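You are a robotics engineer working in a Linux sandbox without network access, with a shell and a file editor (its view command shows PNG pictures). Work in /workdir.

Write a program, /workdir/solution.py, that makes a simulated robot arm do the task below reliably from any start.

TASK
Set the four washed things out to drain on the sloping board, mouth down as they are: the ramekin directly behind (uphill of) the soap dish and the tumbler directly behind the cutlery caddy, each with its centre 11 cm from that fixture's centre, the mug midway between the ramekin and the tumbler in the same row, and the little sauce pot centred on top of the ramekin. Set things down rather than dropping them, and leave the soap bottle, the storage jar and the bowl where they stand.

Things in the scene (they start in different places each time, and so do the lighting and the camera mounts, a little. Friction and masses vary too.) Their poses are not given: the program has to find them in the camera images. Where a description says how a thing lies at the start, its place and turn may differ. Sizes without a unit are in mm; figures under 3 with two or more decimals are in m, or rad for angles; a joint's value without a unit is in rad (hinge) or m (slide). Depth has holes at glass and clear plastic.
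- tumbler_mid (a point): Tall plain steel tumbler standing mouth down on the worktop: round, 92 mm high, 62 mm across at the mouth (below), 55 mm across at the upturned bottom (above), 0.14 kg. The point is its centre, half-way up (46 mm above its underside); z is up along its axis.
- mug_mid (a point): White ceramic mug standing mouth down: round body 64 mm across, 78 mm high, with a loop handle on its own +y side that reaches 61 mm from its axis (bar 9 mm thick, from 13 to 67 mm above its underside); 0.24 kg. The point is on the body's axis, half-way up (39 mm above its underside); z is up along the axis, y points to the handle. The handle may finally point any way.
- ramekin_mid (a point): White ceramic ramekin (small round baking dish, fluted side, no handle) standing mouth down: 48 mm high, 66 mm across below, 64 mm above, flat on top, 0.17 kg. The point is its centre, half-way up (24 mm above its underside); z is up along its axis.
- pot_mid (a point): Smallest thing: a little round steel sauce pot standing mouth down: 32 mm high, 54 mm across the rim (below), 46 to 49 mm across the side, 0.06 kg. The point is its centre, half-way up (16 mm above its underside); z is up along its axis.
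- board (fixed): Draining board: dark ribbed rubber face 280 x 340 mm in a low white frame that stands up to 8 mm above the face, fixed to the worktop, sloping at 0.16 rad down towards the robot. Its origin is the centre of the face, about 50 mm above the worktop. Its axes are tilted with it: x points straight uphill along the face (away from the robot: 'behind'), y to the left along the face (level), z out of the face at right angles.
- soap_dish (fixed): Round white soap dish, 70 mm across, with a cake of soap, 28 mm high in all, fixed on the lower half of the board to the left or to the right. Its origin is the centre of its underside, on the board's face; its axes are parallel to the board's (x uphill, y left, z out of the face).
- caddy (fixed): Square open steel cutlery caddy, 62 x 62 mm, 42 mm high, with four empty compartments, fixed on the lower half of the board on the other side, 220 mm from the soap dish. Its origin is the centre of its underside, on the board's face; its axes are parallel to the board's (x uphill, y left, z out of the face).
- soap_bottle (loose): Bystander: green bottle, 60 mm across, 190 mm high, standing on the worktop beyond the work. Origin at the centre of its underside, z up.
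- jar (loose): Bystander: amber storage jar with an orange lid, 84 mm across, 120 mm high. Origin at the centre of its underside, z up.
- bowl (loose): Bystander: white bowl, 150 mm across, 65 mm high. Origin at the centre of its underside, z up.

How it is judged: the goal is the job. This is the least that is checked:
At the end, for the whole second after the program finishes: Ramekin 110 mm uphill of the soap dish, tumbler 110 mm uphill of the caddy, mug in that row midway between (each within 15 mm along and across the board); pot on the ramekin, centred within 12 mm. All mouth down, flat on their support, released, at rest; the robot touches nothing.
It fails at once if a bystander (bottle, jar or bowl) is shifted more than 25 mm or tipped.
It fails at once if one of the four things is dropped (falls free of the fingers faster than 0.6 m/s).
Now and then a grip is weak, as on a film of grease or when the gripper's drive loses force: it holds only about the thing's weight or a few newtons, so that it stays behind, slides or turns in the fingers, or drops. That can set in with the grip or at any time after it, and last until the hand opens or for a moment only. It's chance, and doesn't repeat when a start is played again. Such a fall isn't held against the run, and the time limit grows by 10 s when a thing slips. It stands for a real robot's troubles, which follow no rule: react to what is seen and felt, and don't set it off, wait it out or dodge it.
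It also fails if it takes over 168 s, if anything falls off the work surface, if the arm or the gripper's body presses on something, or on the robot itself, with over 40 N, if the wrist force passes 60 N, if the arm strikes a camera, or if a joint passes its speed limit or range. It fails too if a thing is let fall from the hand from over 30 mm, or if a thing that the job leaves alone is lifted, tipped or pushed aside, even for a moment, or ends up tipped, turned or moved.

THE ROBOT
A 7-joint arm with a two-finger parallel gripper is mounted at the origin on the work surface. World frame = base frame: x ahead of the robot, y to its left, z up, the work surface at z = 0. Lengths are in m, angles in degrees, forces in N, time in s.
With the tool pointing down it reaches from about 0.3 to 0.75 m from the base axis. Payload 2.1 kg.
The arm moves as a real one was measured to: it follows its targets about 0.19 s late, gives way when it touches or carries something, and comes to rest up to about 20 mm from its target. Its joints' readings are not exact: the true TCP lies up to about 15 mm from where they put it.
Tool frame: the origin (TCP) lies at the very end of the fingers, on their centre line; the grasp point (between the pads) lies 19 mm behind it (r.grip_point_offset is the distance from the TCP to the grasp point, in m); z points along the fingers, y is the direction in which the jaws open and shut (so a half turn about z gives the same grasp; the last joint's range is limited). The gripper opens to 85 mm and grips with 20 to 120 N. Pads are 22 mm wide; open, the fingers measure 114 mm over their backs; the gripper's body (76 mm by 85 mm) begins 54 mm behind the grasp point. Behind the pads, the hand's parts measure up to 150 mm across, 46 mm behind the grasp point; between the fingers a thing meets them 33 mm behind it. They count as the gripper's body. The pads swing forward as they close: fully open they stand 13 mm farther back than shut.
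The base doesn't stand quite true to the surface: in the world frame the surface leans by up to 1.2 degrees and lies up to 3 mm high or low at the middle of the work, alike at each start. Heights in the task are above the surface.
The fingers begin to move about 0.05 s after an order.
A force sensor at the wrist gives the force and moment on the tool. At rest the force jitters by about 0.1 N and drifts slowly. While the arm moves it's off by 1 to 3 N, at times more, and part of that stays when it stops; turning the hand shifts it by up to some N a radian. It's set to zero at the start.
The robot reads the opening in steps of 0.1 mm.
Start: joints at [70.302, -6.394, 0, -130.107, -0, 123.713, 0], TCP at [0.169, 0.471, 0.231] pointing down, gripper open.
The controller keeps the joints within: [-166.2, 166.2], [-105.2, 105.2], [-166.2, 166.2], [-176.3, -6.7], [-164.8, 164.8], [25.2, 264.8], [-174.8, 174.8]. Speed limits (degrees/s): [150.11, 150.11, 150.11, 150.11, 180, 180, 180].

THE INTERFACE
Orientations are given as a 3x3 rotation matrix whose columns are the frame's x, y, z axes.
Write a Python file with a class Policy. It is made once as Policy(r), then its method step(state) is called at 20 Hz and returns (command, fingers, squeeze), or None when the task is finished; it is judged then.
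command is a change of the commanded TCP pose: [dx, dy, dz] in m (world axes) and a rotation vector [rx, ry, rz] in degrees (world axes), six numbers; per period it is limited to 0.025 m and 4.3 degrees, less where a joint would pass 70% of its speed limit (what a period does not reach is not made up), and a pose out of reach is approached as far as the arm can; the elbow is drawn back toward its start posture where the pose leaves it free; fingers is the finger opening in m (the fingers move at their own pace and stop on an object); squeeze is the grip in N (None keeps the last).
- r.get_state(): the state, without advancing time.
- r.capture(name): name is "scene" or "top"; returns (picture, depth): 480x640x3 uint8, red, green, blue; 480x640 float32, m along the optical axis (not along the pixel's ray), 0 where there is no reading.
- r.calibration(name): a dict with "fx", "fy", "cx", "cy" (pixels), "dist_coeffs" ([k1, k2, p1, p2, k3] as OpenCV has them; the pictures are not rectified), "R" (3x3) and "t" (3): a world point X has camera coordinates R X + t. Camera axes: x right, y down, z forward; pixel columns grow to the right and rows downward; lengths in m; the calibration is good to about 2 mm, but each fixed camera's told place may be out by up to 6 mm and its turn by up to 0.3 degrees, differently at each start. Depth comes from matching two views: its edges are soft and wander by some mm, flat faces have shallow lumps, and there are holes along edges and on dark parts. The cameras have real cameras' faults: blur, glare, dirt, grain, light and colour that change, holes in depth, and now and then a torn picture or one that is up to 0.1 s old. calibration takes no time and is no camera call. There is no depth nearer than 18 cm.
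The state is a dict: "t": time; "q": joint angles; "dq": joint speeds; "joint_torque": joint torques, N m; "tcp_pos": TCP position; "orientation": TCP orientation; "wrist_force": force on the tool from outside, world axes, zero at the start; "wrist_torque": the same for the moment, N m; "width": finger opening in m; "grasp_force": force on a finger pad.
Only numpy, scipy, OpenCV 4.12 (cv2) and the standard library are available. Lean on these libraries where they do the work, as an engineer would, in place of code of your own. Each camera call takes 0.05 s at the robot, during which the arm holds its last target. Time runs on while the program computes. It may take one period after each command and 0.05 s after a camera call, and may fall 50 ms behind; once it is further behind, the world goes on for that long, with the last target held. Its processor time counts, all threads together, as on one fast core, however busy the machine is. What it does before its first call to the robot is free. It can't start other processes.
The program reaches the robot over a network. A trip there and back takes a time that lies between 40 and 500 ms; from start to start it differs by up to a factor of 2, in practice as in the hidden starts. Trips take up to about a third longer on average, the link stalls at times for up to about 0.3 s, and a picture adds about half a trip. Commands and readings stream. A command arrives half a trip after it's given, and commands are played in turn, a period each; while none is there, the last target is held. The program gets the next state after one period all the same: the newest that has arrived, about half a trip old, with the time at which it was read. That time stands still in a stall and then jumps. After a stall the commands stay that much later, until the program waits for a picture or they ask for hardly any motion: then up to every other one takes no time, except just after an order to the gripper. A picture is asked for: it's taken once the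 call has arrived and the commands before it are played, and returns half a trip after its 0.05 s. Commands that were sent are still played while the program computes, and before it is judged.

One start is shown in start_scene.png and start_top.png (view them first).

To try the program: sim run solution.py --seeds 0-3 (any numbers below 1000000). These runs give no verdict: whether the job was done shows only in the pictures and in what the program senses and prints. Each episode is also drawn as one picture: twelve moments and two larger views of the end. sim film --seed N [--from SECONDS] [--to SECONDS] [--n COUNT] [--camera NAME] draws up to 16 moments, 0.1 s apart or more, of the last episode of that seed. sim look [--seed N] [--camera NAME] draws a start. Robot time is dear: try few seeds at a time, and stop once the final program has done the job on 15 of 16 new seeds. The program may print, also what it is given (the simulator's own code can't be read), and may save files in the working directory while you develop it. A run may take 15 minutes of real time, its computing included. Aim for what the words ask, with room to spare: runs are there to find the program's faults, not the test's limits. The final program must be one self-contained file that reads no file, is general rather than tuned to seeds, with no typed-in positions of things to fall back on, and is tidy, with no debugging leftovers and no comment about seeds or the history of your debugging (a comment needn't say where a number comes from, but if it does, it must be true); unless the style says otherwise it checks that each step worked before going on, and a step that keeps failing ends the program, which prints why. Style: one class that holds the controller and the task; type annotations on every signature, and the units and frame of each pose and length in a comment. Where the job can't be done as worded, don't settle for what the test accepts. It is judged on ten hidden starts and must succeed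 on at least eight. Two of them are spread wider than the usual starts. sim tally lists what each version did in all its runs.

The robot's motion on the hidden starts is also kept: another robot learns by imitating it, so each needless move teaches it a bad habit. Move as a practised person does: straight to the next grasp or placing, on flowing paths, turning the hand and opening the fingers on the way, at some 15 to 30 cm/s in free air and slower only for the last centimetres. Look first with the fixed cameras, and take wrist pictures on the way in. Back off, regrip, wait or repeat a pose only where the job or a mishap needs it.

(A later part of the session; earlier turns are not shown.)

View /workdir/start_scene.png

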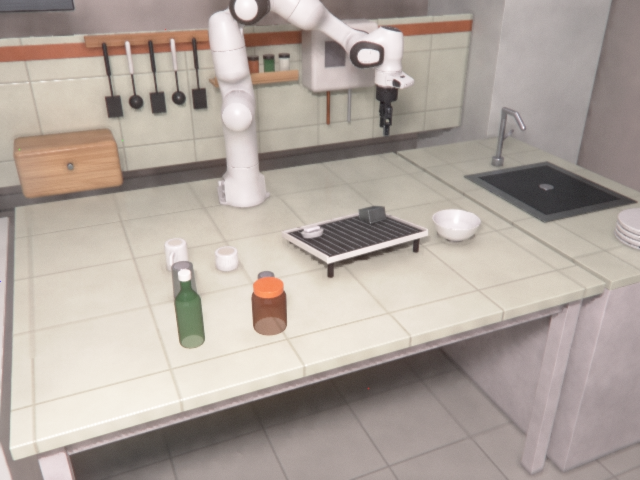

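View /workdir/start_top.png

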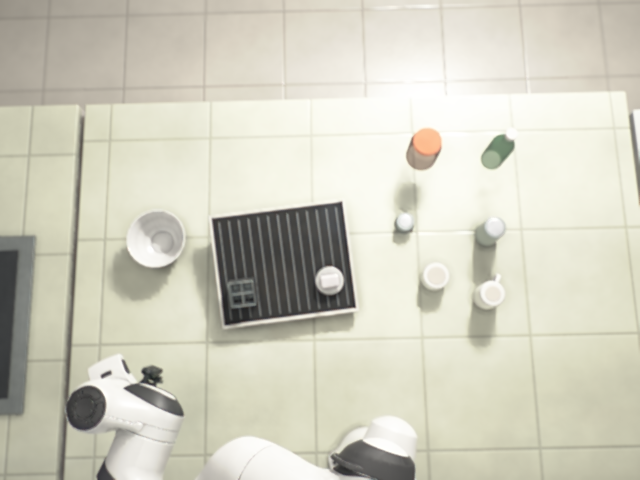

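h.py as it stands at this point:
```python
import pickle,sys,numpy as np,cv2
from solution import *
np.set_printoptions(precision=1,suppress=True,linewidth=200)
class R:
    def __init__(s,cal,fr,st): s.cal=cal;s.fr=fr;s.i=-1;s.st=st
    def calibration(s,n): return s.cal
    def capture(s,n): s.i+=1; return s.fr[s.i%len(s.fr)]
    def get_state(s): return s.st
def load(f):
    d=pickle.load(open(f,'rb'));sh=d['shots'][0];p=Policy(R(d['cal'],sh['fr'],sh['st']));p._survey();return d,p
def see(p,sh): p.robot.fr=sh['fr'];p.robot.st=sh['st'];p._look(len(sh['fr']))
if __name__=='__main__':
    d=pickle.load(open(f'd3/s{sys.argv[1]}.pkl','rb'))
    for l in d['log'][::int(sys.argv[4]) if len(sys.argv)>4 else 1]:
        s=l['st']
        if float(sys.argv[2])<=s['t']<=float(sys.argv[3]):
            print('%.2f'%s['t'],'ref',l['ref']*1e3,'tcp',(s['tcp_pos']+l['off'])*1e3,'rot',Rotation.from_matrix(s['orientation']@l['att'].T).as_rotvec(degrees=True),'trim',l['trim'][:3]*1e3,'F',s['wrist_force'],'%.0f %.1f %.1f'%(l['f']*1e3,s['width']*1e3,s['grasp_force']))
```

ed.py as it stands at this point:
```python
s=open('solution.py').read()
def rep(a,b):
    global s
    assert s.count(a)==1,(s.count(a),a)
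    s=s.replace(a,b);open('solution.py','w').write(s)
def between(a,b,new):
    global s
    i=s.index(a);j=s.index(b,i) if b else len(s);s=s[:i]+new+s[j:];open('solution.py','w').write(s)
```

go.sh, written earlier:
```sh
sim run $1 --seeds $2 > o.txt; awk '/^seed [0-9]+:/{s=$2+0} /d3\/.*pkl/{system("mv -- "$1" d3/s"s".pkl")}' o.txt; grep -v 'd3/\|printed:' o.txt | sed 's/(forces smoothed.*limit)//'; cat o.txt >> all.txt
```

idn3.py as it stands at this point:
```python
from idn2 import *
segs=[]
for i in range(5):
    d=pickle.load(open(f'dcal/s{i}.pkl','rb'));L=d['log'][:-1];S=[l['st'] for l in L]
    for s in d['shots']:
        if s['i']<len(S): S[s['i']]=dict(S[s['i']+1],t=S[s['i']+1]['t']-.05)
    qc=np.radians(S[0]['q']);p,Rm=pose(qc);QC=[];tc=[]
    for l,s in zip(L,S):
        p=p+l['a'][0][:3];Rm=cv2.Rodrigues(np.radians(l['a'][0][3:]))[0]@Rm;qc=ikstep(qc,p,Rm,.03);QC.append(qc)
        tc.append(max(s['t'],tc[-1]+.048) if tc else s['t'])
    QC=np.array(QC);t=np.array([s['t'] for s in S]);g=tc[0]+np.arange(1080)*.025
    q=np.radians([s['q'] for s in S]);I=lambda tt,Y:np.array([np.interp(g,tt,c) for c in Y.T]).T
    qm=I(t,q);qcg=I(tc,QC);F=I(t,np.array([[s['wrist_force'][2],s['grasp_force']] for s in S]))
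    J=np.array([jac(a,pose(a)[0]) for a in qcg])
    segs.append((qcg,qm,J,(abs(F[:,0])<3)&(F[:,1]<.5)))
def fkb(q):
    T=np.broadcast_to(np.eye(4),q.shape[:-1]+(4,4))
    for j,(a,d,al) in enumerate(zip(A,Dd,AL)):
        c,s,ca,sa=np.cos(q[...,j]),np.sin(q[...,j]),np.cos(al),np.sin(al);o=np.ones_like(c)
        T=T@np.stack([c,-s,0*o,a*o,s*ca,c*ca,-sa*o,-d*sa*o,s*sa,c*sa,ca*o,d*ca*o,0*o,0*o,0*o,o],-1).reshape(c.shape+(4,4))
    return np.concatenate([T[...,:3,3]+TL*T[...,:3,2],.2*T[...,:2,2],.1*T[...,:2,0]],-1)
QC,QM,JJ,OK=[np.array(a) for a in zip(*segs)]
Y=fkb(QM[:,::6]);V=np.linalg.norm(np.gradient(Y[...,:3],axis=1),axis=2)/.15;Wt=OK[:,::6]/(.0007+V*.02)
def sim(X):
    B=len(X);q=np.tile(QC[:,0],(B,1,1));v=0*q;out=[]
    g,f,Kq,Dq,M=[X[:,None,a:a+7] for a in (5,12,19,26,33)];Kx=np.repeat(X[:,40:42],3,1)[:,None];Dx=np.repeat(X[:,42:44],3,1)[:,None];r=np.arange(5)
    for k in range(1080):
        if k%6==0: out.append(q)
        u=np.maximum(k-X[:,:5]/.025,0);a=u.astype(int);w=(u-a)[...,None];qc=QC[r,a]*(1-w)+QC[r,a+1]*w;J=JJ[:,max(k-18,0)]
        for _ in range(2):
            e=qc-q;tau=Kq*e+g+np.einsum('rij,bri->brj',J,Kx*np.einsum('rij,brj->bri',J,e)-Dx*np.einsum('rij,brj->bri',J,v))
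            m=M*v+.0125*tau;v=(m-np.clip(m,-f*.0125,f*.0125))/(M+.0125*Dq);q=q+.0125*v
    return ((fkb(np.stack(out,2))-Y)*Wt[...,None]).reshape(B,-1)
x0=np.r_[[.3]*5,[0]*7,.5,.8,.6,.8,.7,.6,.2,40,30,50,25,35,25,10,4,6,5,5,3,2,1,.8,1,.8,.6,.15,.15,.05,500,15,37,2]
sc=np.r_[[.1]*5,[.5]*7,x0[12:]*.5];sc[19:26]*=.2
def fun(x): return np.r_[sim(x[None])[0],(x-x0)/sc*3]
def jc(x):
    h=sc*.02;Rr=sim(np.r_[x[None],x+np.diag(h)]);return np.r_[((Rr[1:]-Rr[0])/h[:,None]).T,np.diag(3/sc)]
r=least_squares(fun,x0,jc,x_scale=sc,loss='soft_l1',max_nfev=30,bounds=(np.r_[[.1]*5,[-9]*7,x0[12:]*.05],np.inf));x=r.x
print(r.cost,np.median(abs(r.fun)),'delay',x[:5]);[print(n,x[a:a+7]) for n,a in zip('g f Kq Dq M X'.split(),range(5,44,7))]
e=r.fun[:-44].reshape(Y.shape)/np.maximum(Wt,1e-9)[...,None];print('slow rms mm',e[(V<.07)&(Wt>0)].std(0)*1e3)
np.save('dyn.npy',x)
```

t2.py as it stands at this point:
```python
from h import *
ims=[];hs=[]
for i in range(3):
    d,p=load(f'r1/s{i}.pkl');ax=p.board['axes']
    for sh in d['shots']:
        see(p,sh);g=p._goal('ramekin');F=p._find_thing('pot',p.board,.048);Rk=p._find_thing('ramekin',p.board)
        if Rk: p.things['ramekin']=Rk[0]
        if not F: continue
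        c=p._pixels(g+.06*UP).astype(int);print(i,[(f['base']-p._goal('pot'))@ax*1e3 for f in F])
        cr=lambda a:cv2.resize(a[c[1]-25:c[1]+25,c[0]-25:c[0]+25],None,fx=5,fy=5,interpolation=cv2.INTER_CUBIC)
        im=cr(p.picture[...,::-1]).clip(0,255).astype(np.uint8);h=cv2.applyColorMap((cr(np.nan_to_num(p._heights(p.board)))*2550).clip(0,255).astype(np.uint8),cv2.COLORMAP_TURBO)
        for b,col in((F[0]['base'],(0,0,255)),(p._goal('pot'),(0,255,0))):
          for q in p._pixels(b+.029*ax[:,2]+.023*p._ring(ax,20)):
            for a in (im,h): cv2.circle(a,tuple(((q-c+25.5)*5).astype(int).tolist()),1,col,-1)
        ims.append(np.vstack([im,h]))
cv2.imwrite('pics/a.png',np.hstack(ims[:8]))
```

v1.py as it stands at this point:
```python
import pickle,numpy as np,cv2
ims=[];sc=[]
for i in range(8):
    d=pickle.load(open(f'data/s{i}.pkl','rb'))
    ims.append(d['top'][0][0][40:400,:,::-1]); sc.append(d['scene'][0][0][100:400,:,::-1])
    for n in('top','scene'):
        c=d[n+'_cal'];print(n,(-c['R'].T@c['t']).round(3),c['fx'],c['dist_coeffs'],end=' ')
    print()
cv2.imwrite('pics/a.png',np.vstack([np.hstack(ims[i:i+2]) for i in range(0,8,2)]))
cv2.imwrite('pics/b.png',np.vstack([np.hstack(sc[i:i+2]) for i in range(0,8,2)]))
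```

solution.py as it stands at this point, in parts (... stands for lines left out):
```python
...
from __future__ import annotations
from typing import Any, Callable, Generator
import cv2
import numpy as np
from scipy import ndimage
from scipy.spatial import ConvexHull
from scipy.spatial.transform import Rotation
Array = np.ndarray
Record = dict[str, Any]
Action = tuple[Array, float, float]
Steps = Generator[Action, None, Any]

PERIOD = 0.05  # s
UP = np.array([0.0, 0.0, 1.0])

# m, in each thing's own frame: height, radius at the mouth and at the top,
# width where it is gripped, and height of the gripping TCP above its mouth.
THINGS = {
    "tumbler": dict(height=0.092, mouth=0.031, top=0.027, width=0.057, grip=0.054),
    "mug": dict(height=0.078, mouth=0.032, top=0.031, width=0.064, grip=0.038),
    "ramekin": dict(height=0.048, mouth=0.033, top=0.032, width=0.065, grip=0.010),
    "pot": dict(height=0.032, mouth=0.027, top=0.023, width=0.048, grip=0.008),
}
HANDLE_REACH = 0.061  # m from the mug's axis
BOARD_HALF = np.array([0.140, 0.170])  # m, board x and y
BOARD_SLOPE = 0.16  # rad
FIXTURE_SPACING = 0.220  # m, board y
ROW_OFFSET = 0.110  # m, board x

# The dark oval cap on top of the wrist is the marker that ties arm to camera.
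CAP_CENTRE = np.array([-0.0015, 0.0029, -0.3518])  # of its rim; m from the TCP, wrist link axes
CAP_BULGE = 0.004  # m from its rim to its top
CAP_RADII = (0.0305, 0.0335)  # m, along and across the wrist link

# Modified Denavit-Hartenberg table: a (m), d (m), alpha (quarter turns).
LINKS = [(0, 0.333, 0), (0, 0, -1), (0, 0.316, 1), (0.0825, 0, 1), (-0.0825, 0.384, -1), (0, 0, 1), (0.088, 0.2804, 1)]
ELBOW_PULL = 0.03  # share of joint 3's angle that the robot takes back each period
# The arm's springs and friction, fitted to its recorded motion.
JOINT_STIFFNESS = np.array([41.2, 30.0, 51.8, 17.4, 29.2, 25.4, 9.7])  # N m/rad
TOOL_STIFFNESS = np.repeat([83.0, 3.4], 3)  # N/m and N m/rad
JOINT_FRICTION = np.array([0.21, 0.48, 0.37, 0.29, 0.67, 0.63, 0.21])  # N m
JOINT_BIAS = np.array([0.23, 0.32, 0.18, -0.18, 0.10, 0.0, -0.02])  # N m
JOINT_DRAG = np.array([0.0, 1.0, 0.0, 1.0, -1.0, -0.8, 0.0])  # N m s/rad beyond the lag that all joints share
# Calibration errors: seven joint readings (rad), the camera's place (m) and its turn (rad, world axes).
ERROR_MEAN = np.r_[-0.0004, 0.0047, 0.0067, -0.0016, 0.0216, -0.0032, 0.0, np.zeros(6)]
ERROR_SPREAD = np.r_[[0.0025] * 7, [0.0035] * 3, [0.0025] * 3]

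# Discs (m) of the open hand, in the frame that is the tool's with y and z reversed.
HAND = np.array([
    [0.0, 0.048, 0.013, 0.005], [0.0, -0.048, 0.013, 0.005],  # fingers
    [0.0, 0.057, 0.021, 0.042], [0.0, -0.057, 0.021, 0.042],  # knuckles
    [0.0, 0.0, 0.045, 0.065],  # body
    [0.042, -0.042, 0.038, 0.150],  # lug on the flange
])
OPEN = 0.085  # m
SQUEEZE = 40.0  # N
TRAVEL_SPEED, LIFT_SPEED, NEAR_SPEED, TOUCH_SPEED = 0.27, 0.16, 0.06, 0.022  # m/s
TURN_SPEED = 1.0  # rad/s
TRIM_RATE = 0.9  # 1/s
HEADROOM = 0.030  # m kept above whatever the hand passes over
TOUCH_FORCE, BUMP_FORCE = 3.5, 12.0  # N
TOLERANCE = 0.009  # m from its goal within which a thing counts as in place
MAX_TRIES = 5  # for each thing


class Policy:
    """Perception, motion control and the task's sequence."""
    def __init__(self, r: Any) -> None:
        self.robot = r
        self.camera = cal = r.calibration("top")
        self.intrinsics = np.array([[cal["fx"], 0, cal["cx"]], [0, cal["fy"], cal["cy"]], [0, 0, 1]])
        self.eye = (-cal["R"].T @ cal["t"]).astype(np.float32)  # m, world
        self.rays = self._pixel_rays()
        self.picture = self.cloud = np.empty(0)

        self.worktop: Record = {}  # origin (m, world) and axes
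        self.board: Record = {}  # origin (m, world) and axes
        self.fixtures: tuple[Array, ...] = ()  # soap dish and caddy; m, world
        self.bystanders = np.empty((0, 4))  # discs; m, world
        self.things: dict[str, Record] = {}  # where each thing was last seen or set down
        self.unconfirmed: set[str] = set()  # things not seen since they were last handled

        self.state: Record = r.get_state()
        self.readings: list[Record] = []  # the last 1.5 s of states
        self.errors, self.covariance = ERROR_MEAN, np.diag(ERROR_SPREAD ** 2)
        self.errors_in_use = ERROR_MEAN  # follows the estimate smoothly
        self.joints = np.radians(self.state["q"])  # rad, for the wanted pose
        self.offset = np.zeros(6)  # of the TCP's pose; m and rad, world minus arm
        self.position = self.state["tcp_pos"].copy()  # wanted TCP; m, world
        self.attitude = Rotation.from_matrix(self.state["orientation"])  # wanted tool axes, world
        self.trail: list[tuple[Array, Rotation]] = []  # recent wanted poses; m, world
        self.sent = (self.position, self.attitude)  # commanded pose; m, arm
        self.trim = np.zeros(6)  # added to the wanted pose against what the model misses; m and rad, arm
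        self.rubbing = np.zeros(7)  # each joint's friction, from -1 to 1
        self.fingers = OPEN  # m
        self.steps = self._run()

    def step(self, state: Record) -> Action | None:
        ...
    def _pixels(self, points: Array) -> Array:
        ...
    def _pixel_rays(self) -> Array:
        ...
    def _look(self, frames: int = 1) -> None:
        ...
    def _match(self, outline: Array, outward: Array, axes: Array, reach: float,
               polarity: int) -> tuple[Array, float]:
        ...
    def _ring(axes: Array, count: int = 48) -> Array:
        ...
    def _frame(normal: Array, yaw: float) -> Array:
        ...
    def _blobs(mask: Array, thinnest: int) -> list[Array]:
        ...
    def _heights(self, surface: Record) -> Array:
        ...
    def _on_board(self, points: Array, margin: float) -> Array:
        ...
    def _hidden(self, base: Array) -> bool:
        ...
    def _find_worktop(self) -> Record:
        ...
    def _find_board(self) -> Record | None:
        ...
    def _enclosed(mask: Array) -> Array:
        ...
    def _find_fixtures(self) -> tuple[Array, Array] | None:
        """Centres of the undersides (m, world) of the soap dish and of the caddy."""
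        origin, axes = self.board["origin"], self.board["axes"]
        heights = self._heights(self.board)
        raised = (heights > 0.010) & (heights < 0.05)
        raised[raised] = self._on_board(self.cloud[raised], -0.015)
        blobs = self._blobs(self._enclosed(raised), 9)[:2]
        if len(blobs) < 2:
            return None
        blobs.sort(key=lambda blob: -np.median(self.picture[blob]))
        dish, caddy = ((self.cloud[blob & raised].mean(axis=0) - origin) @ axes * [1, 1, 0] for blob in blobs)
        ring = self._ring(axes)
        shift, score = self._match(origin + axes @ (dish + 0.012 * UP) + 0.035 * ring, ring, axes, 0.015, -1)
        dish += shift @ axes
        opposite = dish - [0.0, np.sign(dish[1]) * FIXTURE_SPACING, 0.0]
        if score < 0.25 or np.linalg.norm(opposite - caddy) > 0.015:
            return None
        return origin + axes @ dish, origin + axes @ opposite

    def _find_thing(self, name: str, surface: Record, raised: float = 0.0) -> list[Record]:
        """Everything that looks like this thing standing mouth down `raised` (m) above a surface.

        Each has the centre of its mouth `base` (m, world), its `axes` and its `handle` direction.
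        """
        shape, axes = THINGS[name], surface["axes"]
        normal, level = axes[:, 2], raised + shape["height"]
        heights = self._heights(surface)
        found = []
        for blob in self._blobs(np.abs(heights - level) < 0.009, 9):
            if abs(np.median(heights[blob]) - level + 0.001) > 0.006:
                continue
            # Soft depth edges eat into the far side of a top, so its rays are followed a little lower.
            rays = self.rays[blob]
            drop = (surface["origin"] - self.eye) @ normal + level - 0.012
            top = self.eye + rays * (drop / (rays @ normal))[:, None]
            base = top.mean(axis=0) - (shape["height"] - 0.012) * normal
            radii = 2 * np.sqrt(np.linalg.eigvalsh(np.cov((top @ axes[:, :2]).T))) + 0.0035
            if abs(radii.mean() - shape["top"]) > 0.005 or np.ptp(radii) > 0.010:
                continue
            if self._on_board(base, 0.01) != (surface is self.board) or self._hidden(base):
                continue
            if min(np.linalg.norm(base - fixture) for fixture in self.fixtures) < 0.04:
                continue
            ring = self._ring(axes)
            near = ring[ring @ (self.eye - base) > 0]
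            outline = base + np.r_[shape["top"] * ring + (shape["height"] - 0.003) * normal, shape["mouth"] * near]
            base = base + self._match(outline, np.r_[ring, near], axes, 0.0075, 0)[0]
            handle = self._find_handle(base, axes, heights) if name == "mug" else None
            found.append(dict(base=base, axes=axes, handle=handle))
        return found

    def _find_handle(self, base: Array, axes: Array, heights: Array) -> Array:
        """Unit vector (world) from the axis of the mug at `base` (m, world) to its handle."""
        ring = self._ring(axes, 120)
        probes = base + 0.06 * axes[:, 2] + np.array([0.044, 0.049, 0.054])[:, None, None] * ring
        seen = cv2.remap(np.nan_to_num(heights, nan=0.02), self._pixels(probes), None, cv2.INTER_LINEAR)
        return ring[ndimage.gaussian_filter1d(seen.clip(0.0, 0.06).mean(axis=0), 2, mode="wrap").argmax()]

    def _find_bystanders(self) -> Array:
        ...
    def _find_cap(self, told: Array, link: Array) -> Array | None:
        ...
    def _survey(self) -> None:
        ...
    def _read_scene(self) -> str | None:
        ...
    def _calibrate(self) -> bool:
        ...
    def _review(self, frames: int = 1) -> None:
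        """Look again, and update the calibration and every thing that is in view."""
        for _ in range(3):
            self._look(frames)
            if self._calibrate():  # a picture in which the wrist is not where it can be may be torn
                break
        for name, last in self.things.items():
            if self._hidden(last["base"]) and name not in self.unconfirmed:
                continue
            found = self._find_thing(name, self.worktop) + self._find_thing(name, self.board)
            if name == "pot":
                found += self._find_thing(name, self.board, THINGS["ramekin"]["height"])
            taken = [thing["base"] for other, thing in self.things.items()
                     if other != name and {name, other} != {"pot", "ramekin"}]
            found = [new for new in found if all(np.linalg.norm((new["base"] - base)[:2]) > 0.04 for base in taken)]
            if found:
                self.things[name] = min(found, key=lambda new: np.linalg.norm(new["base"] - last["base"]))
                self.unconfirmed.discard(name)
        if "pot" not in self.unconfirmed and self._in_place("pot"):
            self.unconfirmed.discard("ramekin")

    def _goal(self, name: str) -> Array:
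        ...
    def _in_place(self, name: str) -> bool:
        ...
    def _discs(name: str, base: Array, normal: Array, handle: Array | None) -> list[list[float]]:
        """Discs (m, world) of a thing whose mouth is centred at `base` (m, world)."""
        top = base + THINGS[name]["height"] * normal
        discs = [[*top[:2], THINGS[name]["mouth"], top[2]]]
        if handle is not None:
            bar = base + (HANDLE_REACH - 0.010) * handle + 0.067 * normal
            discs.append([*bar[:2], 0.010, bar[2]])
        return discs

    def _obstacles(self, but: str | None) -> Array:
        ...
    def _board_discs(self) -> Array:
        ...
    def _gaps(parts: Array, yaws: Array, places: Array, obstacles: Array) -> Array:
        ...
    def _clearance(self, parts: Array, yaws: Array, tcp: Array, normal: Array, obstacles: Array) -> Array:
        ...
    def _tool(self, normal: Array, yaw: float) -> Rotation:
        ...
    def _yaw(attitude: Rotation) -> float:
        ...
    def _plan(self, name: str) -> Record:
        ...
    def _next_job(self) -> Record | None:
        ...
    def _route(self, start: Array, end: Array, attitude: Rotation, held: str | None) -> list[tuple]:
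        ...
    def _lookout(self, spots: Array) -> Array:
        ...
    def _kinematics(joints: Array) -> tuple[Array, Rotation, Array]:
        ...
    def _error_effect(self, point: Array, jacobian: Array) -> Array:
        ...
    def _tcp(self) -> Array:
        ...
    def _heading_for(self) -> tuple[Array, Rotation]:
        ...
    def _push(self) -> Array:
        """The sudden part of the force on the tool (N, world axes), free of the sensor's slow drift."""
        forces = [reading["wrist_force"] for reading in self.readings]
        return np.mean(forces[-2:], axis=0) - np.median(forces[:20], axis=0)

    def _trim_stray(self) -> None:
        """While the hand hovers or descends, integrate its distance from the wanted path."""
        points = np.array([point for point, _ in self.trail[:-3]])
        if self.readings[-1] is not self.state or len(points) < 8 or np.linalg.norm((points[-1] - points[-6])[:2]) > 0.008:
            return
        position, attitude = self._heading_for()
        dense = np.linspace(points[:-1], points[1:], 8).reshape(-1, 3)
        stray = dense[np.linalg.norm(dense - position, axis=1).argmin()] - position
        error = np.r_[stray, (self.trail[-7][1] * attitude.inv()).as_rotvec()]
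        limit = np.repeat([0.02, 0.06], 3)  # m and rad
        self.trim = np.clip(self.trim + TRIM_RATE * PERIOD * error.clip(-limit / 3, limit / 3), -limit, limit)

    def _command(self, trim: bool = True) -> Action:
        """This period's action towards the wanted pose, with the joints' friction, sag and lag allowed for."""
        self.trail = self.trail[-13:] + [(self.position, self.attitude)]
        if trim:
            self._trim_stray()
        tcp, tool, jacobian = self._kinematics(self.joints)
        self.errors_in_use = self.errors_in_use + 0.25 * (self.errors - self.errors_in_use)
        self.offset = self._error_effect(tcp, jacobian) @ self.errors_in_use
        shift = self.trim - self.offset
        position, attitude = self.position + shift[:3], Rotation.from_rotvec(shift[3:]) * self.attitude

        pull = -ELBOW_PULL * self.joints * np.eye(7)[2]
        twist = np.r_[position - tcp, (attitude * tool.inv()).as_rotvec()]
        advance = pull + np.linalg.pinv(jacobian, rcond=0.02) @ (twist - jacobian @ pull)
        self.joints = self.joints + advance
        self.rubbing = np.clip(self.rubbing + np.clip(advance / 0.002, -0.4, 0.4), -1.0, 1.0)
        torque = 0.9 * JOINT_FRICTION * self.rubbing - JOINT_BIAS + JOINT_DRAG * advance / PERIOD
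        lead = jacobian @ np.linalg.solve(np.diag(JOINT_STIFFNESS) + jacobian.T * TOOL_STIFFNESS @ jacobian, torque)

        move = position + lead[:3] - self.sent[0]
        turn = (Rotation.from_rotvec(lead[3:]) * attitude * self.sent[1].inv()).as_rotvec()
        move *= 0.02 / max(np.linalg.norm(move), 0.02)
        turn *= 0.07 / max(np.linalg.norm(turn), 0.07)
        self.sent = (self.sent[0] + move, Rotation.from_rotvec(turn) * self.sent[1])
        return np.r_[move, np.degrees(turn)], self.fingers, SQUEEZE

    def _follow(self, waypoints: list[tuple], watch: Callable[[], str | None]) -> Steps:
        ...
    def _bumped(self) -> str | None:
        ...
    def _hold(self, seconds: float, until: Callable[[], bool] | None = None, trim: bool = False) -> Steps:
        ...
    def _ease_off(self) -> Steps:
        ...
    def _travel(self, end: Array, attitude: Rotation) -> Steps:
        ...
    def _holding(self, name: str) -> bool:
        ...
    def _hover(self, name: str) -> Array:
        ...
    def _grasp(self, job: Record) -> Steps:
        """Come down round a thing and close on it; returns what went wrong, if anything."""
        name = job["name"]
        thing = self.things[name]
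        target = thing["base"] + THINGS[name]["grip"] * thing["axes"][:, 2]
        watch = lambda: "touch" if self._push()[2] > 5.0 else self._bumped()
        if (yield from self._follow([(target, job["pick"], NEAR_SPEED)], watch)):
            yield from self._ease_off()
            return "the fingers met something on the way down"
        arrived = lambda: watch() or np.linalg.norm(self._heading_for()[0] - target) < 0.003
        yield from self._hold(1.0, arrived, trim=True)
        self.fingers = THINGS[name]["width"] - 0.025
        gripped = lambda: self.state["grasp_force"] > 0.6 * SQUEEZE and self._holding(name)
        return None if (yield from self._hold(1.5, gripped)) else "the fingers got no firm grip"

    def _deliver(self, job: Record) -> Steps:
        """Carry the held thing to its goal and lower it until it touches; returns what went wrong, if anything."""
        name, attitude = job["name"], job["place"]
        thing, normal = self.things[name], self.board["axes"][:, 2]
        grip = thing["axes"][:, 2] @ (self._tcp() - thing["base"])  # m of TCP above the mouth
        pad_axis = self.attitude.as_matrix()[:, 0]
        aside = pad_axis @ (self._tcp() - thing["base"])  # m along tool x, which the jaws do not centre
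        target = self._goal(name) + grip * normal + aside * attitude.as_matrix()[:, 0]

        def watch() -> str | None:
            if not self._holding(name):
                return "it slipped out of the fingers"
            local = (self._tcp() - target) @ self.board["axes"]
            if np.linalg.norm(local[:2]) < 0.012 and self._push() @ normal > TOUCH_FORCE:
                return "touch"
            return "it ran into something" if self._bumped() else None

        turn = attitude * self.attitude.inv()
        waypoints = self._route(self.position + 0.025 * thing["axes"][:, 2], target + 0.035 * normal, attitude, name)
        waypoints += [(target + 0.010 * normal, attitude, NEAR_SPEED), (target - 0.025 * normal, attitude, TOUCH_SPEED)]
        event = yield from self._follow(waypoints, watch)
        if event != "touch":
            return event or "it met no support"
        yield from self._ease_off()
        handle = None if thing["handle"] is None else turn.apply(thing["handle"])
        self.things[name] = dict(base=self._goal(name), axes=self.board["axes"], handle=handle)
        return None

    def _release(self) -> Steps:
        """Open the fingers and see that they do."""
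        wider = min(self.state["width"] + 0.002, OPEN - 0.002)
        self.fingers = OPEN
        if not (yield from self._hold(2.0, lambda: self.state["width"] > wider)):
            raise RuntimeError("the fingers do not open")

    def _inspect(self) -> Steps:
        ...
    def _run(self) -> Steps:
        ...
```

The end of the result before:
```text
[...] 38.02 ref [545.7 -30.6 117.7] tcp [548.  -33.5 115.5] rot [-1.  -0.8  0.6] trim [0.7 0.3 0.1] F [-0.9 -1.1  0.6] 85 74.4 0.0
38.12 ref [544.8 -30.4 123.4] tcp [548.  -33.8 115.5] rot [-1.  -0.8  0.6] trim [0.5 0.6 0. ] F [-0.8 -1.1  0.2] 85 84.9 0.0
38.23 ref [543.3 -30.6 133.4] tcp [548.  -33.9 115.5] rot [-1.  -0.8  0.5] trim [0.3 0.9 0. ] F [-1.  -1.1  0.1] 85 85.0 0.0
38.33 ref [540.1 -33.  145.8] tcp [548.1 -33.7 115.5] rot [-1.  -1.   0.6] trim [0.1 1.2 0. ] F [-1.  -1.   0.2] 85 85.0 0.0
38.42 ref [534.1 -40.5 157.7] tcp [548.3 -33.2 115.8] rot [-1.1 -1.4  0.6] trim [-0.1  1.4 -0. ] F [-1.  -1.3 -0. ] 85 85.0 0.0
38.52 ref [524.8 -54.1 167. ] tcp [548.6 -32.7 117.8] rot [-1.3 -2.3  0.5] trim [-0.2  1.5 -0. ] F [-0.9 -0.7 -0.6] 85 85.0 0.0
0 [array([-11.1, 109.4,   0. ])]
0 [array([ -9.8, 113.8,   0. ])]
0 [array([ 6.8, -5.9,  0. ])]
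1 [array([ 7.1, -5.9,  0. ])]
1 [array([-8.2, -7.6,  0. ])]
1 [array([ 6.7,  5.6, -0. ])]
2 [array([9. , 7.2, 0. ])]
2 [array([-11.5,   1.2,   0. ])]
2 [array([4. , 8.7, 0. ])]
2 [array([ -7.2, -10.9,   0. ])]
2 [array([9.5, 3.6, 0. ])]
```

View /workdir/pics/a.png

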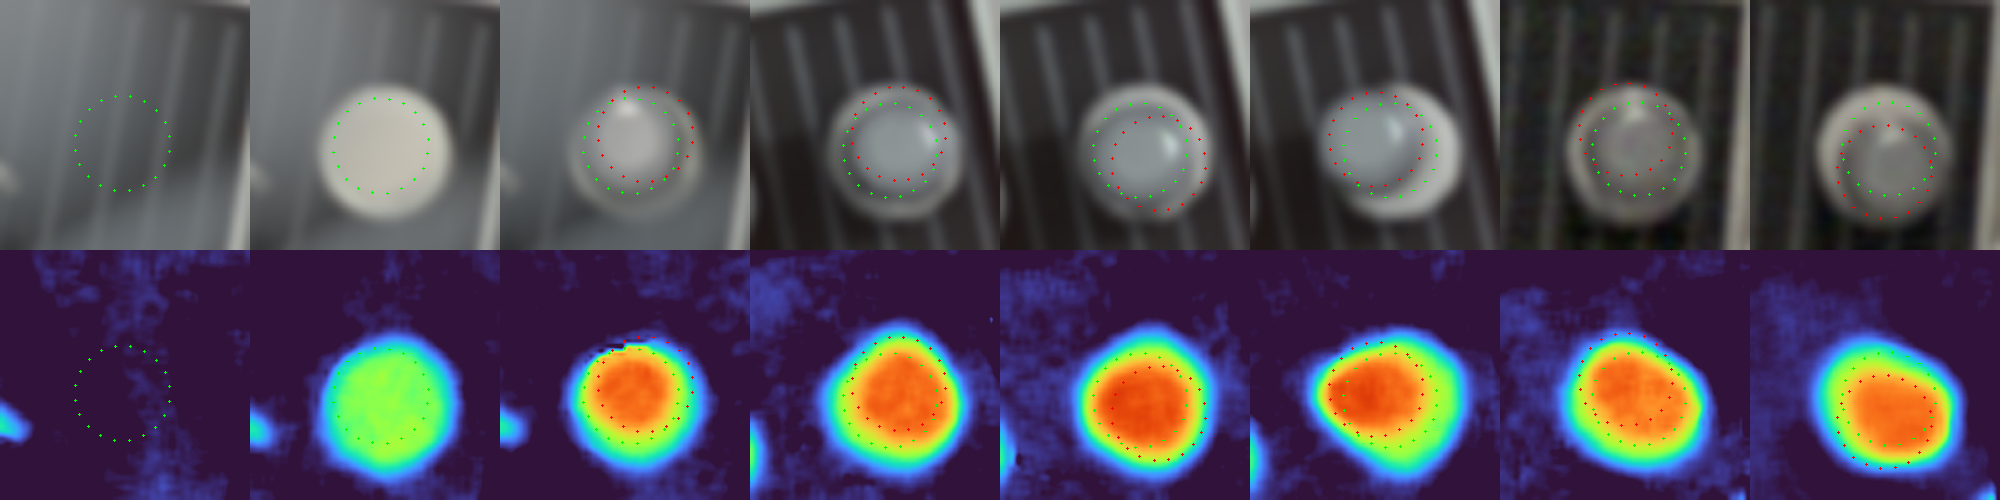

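```bash
cd /workdir; python3 - <<'E'
s=open('idn3.py').read()
s=s.replace("for i in range(5):\n    d=pickle.load(open(f'dcal/s{i}.pkl','rb'))","for fn in ('dcal/s1','dcal/s3','r1/s0','r1/s1','r1/s2'):\n    d=pickle.load(open(fn+'.pkl','rb'))").replace("1080","1800")
s=s.replace("    segs.append((qcg,qm,J,(abs(F[:,0])<3)&(F[:,1]<.5)))","""    ld=np.zeros(len(g));ok=(abs(F[:,0])<4)&(F[:,1]<.5)&(g<t[-1])
    for e,e2 in zip(d['ev'],d['ev'][1:]):
        if e[0]=='deliver' and e2[2]>e[2]+20:
            a,b=t[e[2]],t[e2[2]];ld[(g>a+.7)&(g<b-.35)]=9.81*dict(tumbler=.14,mug=.24,ramekin=.17,pot=.06)[e[1]];ok|=(g>a+1)&(g<b-.4)
    segs.append((qcg,qm,J,ok,ld))""").replace("QC,QM,JJ,OK=","QC,QM,JJ,OK,LD=").replace("tau=Kq*e+g+","tau=Kq*e+g-X[:,44,None,None]*LD[:,k,None]*J[:,2]+").replace("37,2]","37,2,.4]").replace("[:-44]","[:-45]")
s=s.replace("500,15,37,2,","150,5,8,.6,")
open('idn5.py','w').write(s)
E
python3 idn5.py
cat > t3.py <<'E'
from h import *
ims=[]
for i in range(3):
    d,p=load(f'r1/s{i}.pkl');ax=p.board['axes'];n=ax[:,2];m=p._match
    for sh in d['shots']:
        see(p,sh);g=p._goal('ramekin');p._match=m;Rk=p._find_thing('ramekin',p.board);p._match=lambda *a:(0,0);F=[f for f in p._find_thing('pot',p.board,.048) if np.linalg.norm(f['base']-g)<.07]
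        if Rk: p.things['ramekin']=Rk[0]
        if not F: continue
        b=F[0]['base'];ring=p._ring(ax);s2,sc=m(b+np.r_[.018*ring+.031*n,.026*ring+.003*n],np.r_[-ring,ring],ax,.006,1)
        c=p._pixels(g+.06*UP).astype(int);print(i,(b-p._goal('pot'))@ax*1e3,(b+s2-p._goal('pot'))@ax*1e3,sc)
        im=cv2.normalize(cv2.resize(p.picture[c[1]-20:c[1]+20,c[0]-20:c[0]+20,::-1],None,fx=7,fy=7,interpolation=cv2.INTER_CUBIC),None,0,255,32).astype(np.uint8)
        for bb,col in((b,(0,0,255)),(b+s2,(0,255,0))):
          for q in p._pixels(bb+.029*n+.023*p._ring(ax,20)): cv2.circle(im,tuple(((q-c+20.5)*7).astype(int).tolist()),1,col,-1)
        ims.append(im)
ims+=[ims[0]*0];cv2.imwrite('pics/a.png',np.vstack([np.hstack(ims[:5]),np.hstack(ims[5:10])]))
E
python3 t3.py
```

View /workdir/pics/a.png

```text
1321.8167129543892 0.07578833390663374 delay [0.321  0.3509 0.3166 0.3174 0.2929]
g [ 0.0172  0.3432  0.321  -0.2835  0.1413  0.0118 -0.0225]
f [0.3084 0.4763 0.2538 0.3564 0.7465 0.7196 0.2206]
Kq [40.8647 28.8274 50.8811 22.9538 34.0744 26.5096  9.7879]
Dq [5.9271 5.9837 8.23   5.4603 3.9955 2.9662 1.2338]
M [0.8008 0.5736 0.8004 0.2825 0.128  0.098  0.0451]
X [107.3343   3.6395   6.1917   0.5951   0.4566]
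slow rms mm [1.5545 1.2704 1.7777 0.8064 0.5976 0.302  0.2399]
0 [2.3 0.1 0. ] [0.  0.1 0. ] 0.22217409312725067
1 [-0.4 -6.6  0. ] [-0.4 -2.1  0. ] 0.2845049202442169
1 [-3.  -0.8  0. ] [-2.2  0.7  0. ] 0.2709954082965851
1 [ 4.4  7.1 -0. ] [ 5.2  7.8 -0. ] 0.17117303609848022
2 [ 1.5 -0.3  0. ] [-0.   0.4  0. ] 0.30334553122520447
2 [-7.  -4.8  0. ] [-7.  -2.6  0. ] 0.2130759209394455
2 [-2.7  1.2  0. ] [-2.7  1.2  0. ] 0.3418966829776764
2 [-9.5 -5.6  0. ] [-8.7 -1.9  0. ] 0.2240673452615738
2 [ 2.  -0.1  0. ] [0.5 1.4 0. ] 0.2872142791748047
```

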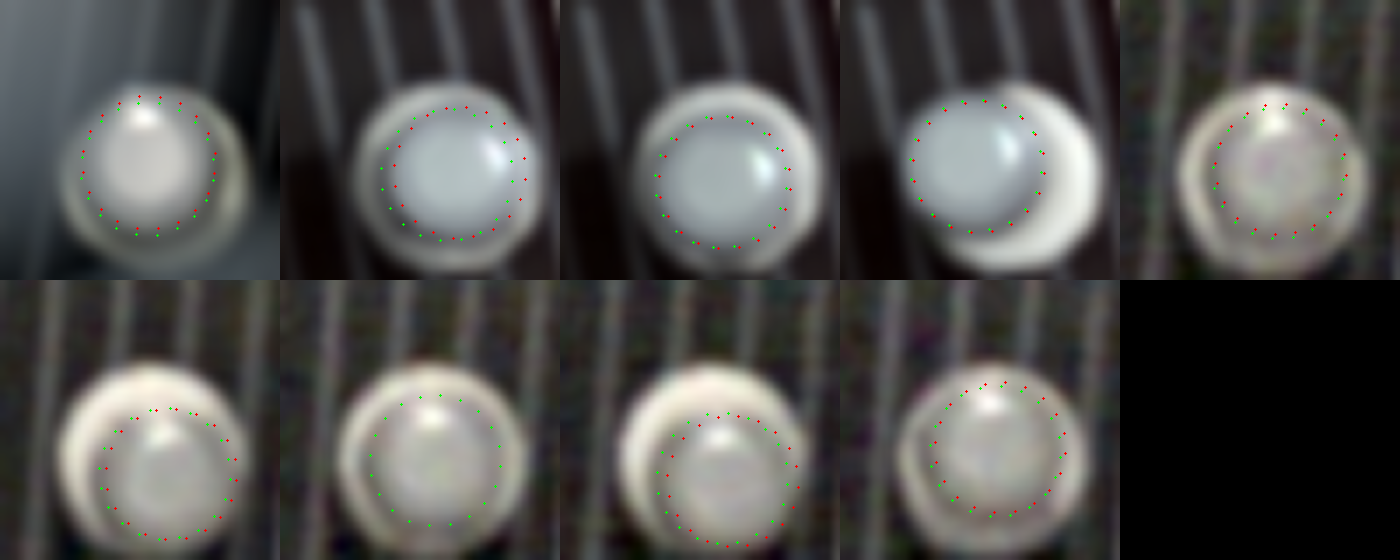

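```bash
cd /workdir; cp dyn.npy dynh.npy; python3 - <<'E'
from ed import *
between("# m, in each thing's","HANDLE_REACH",'''# Lengths (m) in each thing's own frame: its height, its radius at the mouth and at the top, its width
# in the jaws, the gripping TCP's height above its mouth, and how far from its goal it may stand; mass in kg.
THINGS = {
    "tumbler": dict(height=0.092, mouth=0.031, top=0.027, width=0.056, grip=0.054, slack=0.011, mass=0.14),
    "mug": dict(height=0.078, mouth=0.032, top=0.031, width=0.063, grip=0.038, slack=0.011, mass=0.24),
    "ramekin": dict(height=0.048, mouth=0.033, top=0.032, width=0.064, grip=0.010, slack=0.011, mass=0.17),
    "pot": dict(height=0.032, mouth=0.027, top=0.023, width=0.046, grip=0.008, slack=0.008, mass=0.06),
}
''')
between("JOINT_STIFFNESS =","# Calibration errors",'''JOINT_STIFFNESS = np.array([89.5, 63.1, 111.4, 50.3, 74.6, 58.1, 21.4])  # N m/rad
TOOL_STIFFNESS = np.repeat([235.0, 8.0], 3)  # N/m and N m/rad
JOINT_FRICTION = np.array([0.68, 1.04, 0.56, 0.78, 1.63, 1.58, 0.48])  # N m
JOINT_BIAS = np.array([0.04, 0.75, 0.70, -0.62, 0.31, 0.03, -0.05])  # N m
JOINT_DRAG = np.array([-1.2, 2.2, 0.2, 2.6, -2.6, -2.2, 0.0])  # N m s/rad beyond the lag that all joints share
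''')
between("            ring = self._ring(axes)\n            near","            handle = self._find_handle",'''            base = self._fit_stacked_pot(base) if raised else self._fit_outline(name, base, axes, 0.0075)
''')
rep('''    def _find_handle(''','''    def _fit_outline(self, name: str, base: Array, axes: Array, reach: float) -> Array:
        """Centre of a thing's mouth (m, world), moved up to `reach` (m) from `base` to fit the picture."""
        shape, ring = THINGS[name], self._ring(axes)
        near = ring[ring @ (self.eye - base) > 0]
        outline = base + np.r_[shape["top"] * ring + (shape["height"] - 0.003) * axes[:, 2], shape["mouth"] * near]
        polarity = -1 if name in ("mug", "ramekin") and self._on_board(base, -0.04) else 0
        return base + self._match(outline, np.r_[ring, near], axes, reach, polarity)[0]

    def _fit_stacked_pot(self, base: Array) -> Array:
        """The same for the pot on the ramekin, where its side shows as a dark ring between two bright faces."""
        axes = self.board["axes"]
        ring = self._ring(axes)
        outline = base + np.r_[0.018 * ring + 0.031 * axes[:, 2], 0.026 * ring + 0.003 * axes[:, 2]]
        return base + self._match(outline, np.r_[-ring, ring], axes, 0.006, +1)[0]

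    def _find_handle(''')
between('''        if "pot" not in self.unconfirmed and''','    def _goal','''        ramekin = self.things["ramekin"]
        if self._stacked() and "pot" not in self.unconfirmed and not self._hidden(ramekin["base"]):
            ramekin["base"] = self._fit_outline("ramekin", ramekin["base"], ramekin["axes"], 0.009)
            self.unconfirmed.discard("ramekin")

    def _stacked(self) -> bool:
        """Whether the pot stands on the ramekin, as far as is known."""
        ramekin = self.things["ramekin"]
        top = ramekin["base"] + THINGS["ramekin"]["height"] * ramekin["axes"][:, 2]
        return bool(np.linalg.norm(self.things["pot"]["base"] - top) < 0.03)

''')
rep("len(points) < 8 or np.linalg.norm((points[-1] - points[-6])[:2]) > 0.008","len(points) < 10 or np.linalg.norm((points[-1] - points[0])[:2]) > 0.008")
rep("        self.fingers = OPEN  # m\n","        self.load = 0.0  # N, weight of the thing carried\n        self.load_in_use = 0.0  # follows it smoothly\n        self.fingers = OPEN  # m\n")
rep("        lead = jacobian @","        self.load_in_use += np.clip(self.load - self.load_in_use, -0.6, 0.3)\n        torque += self.load_in_use * jacobian[2]\n        lead = jacobian @")
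rep("np.mean(forces[-2:], axis=0)","np.median(forces[-3:], axis=0)")
rep("TOUCH_FORCE, BUMP_FORCE = 3.5","TOUCH_FORCE, BUMP_FORCE = 3.0")
rep('''        self.fingers = THINGS[name]["width"] - 0.025
''','''        for self.fingers in np.arange(OPEN - 0.004, THINGS[name]["width"] - 0.004, -0.004):
            yield self._command()
        self.fingers = THINGS[name]["width"] - 0.025
''')
rep('''        event = yield from self._follow(waypoints, watch)
''','''        self.load = 9.81 * THINGS[name]["mass"]
        event = yield from self._follow(waypoints, watch)
''')
rep("        self.fingers = OPEN\n","        self.fingers, self.load = OPEN, 0.0\n")
E
sed -i 's/^for S.FF.*/for S.FF,S.RUB,S.TRIM_RATE in [(0,0,.9)]:/' off.py; python3 off.py; cat solution.py dbg.py > dev.py; bash go.sh dev.py 3-10
```

```text
0 0 0.9 [0.3 1.3 0.8 0.6] [0.9 2.8 1.1 1.7]
seed 3: ran (43.22 s, 0.25 s of it while the program computed)
  peaks : {'wrist_N': 10.16, 'joint_speed': 0.34}
    8.1 grasp tumbler None [ 668.7 -241.5    9.6] yaw 85>80 clr 20 err [ 2.2 -1.   0.1] w 55.2
    12.1   place tumbler None [ 0.2 -0.6  0.1] w 55.2
    18.2 grasp mug None [ 600.6 -299.3   11.1] yaw 95>85 clr 24 err [ 0.4 -0.3 -0.7] w 62.6
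    22.0   place mug None [ 0.1 -0.4  0.1] w 62.6
    27.8 grasp ramekin None [ 394.5 -254.6   13.7] yaw 75>70 clr 16 err [ 2.4 -0.1  2.2] w 63.5
    31.0   place ramekin None [-0.8  1.6  0.4] w 63.5
    36.0 grasp pot None [ 449.3 -134.3   11.7] yaw 70>70 clr 26 err [ 2.4 -1.9  2.1] w 45.4
    39.2   place pot None [0.8 0.7 0.5] w 45.4
    All four things are in place.
    END {'tumbler': [-2.0, 0.0], 'mug': [-0.1, -2.0], 'ramekin': [-3.4, 0.6], 'pot': [-0.8, 2.5]} cal [-0.8 -0.8  1.  -0.1 -0.1  0.3  0.   0.6 -1.3  5.1 -1.6  0.1 -0.6]
seed 4: ran (52.79 s, 0.35 s of it while the program computed)
  peaks : {'wrist_N': 11.0, 'joint_speed': 0.45}
    7.8 grasp tumbler None [ 374.8 -292.5    3.7] yaw 65>65 clr 34 err [ 2.3  0.2 -0.1] w 55.7
    12.1   place tumbler None [1.2 0.3 0.6] w 55.7
    17.7 grasp mug None [ 673.4 -106.    -2.3] yaw 110>125 clr 20 err [ 0.2 -0.7 -1.6] w 62.8
    18.7   place mug it slipped out of the fingers [ 168.7 -223.7  -23.8] w 51.5
    mug: it slipped out of the fingers
    25.8 grasp ramekin None [ 588.7 -268.8    0.1] yaw 110>115 clr 28 err [1.3 0.1 1.4] w 63.7
    29.1   place ramekin None [ 0.4 -0.1 -0.2] w 63.7
    35.0 grasp pot None [ 323.6 -404.1    5.3] yaw 95>90 clr 26 err [ 2.1 -0.8  2.5] w 45.8
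    38.8   place pot None [ 1.4 -0.9 -0.1] w 45.8
    44.0 grasp mug None [ 687.7 -116.9   -2.5] yaw 120>95 clr 11 err [ 0.9 -0.1  1.4] w 63.0
    48.9   place mug None [-1.2  0.1 -1.3] w 63.0
    All four things are in place.
    END {'tumbler': [0.9, -0.8], 'mug': [-1.2, -0.6], 'ramekin': [-0.9, -3.0], 'pot': [-0.7, -1.6]} cal [-1.2  0.  -1.6 -1.   0.4 -0.  -0.  -2.1  0.6 -1.5  0.7  1.4 -1.4]
seed 5: ran (47.45 s, 0.24 s of it while the program computed)
  peaks : {'wrist_N': 13.26, 'joint_speed': 0.27}
    7.9 grasp ramekin None [ 579.7 -191.3   -0.4] yaw 60>50 clr 28 err [ 2.6 -0.9  1.7] w 63.9
    11.8   place ramekin None [ 0.2 -1.1 -0.3] w 63.5
    17.9 grasp pot None [ 445.7 -191.3    1.6] yaw 45>45 clr 26 err [2.5 0.2 2. ] w 45.9
    22.1   place pot None [ 3.1  1.4 -0.6] w 45.9
    28.6 grasp mug None [ 593.6 -353.2    0.3] yaw 85>95 clr 19 err [ 0.6 -0.4 -0.7] w 63.0
    33.1   place mug None [ 0.8 -1.4 -1.5] w 63.0
    39.4 grasp tumbler None [ 437.7 -344.1    2.5] yaw 85>80 clr 34 err [1.7 0.7 0.6] w 55.5
    43.3   place tumbler None [ 0.5  0.6 -1.7] w 55.5
    All four things are in place.
    END {'tumbler': [2.4, -0.4], 'mug': [2.4, -3.0], 'ramekin': [-0.8, -3.5], 'pot': [0.2, 0.9]} cal [-1.1  0.7 -1.4 -0.3  0.3 -0.4 -0.  -0.7  1.2 -0.6 -0.1  1.1 -1.3]
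seed 6: ran (47.93 s, 0.25 s of it while the program computed)
  peaks : {'wrist_N': 11.41, 'joint_speed': 0.4}
    7.9 grasp ramekin None [ 556.3 -270.5    9.1] yaw 30>30 clr 22 err [ 1.5 -1.   1. ] w 63.6
    12.2   place ramekin None [ 0.1 -0.8  3. ] w 63.6
    19.3 grasp pot None [ 354.1 -417.8   13.3] yaw 25>25 clr 26 err [ 1.8 -1.   1.6] w 45.7
    24.3   place pot None [ 2.7 -1.9  2.2] w 45.7
    30.3 grasp mug None [618.8 -98.2   6.6] yaw 90>80 clr 25 err [1.3 0.8 0.1] w 62.7
    34.1   place mug None [-0.1 -0.9  0.3] w 62.7
    40.1 grasp tumbler None [ 460.7 -258.    10.2] yaw 70>65 clr 28 err [1.1 0.9 0. ] w 55.6
    43.6   place tumbler None [0.7 1.4 1.2] w 55.6
    All four things are in place.
    END {'tumbler': [-0.3, -1.4], 'mug': [-1.4, -3.6], 'ramekin': [-4.9, -3.2], 'pot': [-1.1, -2.1]} cal [ 1.6 -1.8  0.5 -0.8 -0.1  0.6  0.  -0.8  1.   3.7 -3.2  0.9  1.4]
seed 7: ran (47.63 s, 0.25 s of it while the program computed)
  peaks : {'wrist_N': 13.32, 'joint_speed': 0.3}
    7.8 grasp tumbler None [ 363.8 -359.7    7.6] yaw 65>65 clr 34 err [ 1.5  0.4 -0.6] w 55.3
    12.9   place tumbler None [ 1.9 -1.4 -0.8] w 55.3
    19.9 grasp mug None [ 578.8 -297.5    4.8] yaw 120>115 clr 22 err [-0.1 -0.3 -1.3] w 63.0
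    24.2   place mug None [ 0.9 -0.6 -1. ] w 62.7
    30.3 grasp ramekin None [ 463.9 -307.3    6.1] yaw 110>115 clr 25 err [0.8 0.2 1.3] w 63.7
    34.1   place ramekin None [-0.1  0.3 -1.3] w 63.7
    39.6 grasp pot None [ 667.6 -240.9    3.4] yaw 105>100 clr 26 err [1.8 0.2 2.5] w 45.8
    43.4   place pot None [ 1.5  0.4 -2.2] w 45.8
    All four things are in place.
    END {'tumbler': [1.5, -2.3], 'mug': [2.9, -2.9], 'ramekin': [-0.3, -1.7], 'pot': [0.2, -1.2]} cal [ 1.7 -2.2  0.6 -0.4 -0.1  0.6  0.  -1.9 -0.9  1.  -1.3 -0.1  1.8]
seed 8: ran (49.03 s, 0.23 s of it while the program computed)
  peaks : {'wrist_N': 12.02, 'joint_speed': 0.24}
    7.2 grasp ramekin None [ 594.2 -157.7    3. ] yaw 65>60 clr 29 err [ 1.4 -0.3  0.8] w 63.3
    11.2   place ramekin None [-0.4 -0.6 -0.1] w 63.2
    18.6 grasp pot None [ 566.2 -440.3    5. ] yaw 45>45 clr 26 err [ 0.6 -0.1  1.3] w 46.2
    23.9   place pot None [ 2.1 -2.   0.3] w 45.8
    30.2 grasp mug None [ 462.8 -295.     5.7] yaw 60>50 clr 27 err [1.  0.9 0.1] w 62.7
    34.4   place mug None [ 1.9 -1.  -0.7] w 62.6
    41.0 grasp tumbler None [ 339.7 -378.8    7.9] yaw 60>70 clr 24 err [1.4 0.9 0. ] w 55.3
    45.2   place tumbler None [ 1.3 -0.8 -0.2] w 55.3
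    All four things are in place.
    END {'tumbler': [2.7, -2.3], 'mug': [1.6, -2.0], 'ramekin': [-1.6, -1.4], 'pot': [-1.2, -0.8]} cal [-1.2  1.2 -0.1  1.1  0.1 -0.8 -0.   0.3 -2.5  2.3  0.5 -0.  -0.8]
seed 9: ran (46.15 s, 0.27 s of it while the program computed)
  peaks : {'wrist_N': 10.98, 'joint_speed': 0.28}
    7.6 grasp ramekin None [ 596.7 -216.9    0.6] yaw 60>60 clr 26 err [ 2.2 -0.6  2.1] w 63.3
    11.5   place ramekin None [-0.2  0.7 -0.3] w 63.3
    18.3 grasp pot None [ 569.8 -441.     2.5] yaw 55>55 clr 26 err [ 1.8 -1.   2. ] w 45.9
    23.0   place pot None [2.4 0.1 0.2] w 45.9
    28.8 grasp mug None [ 393.8 -239.4    3.6] yaw 85>95 clr 24 err [1.1 0.3 0.2] w 62.8
    32.5   place mug None [ 0.2 -0.   0.2] w 62.6
    38.6 grasp tumbler None [ 430.9 -361.6    3.9] yaw 85>80 clr 34 err [1.3 0.5 0.3] w 55.6
    42.2   place tumbler None [0.1 0.7 2.7] w 55.1
    All four things are in place.
    END {'tumbler': [1.2, 0.3], 'mug': [1.9, -2.7], 'ramekin': [-1.6, 0.1], 'pot': [-1.1, -0.7]} cal [-1.3  2.8 -0.3  0.9  0.1 -1.2 -0.   4.2  3.3  0.7 -0.7 -1.5 -1.5]
seed 10: ran (45.3 s, 0.27 s of it while the program computed)
  peaks : {'wrist_N': 7.15, 'joint_speed': 0.31}
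    7.2 grasp tumbler None [ 408.9 -187.     0.5] yaw 65>65 clr 34 err [ 1.2  0.7 -0.2] w 55.7
    11.3   place tumbler None [ 1.   0.1 -0. ] w 55.7
    17.6 grasp mug None [ 476.3 -350.9   -0.2] yaw 70>90 clr 26 err [ 0.5  0.4 -1. ] w 63.2
    21.7   place mug None [ 0.4 -1.2 -0.3] w 63.1
    27.3 grasp ramekin None [ 665.4 -215.8   -3.6] yaw 75>65 clr 14 err [0.6 0.6 1.2] w 64.1
    31.0   place ramekin None [-2.   2.3 -0. ] w 63.9
    37.2 grasp pot None [ 633.1 -343.4   -2.7] yaw -25>25 clr 18 err [ 1.3 -0.6  2.9] w 45.9
    41.4   place pot None [ 1.5 -0.  -1. ] w 45.9
    All four things are in place.
    END {'tumbler': [-1.9, -1.3], 'mug': [0.5, -3.5], 'ramekin': [-3.6, 1.0], 'pot': [-0.6, 0.1]} cal [-1.   2.5 -0.2  0.4  0.3 -0.4 -0.   2.1 -2.1 -0.3  1.8  1.9 -0.6]
seed 3 drawn, picture: /workdir/pics/film_28_3.png
seed 4 drawn, picture: /workdir/pics/film_28_4.png
seed 5 drawn, picture: /workdir/pics/film_28_5.png
seed 6 drawn, picture: /workdir/pics/film_28_6.png
seed 7 drawn, picture: /workdir/pics/film_28_7.png
seed 8 drawn, picture: /workdir/pics/film_28_8.png
seed 9 drawn, picture: /workdir/pics/film_28_9.png
seed 10 drawn, picture: /workdir/pics/film_28_10.png
8 run
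```

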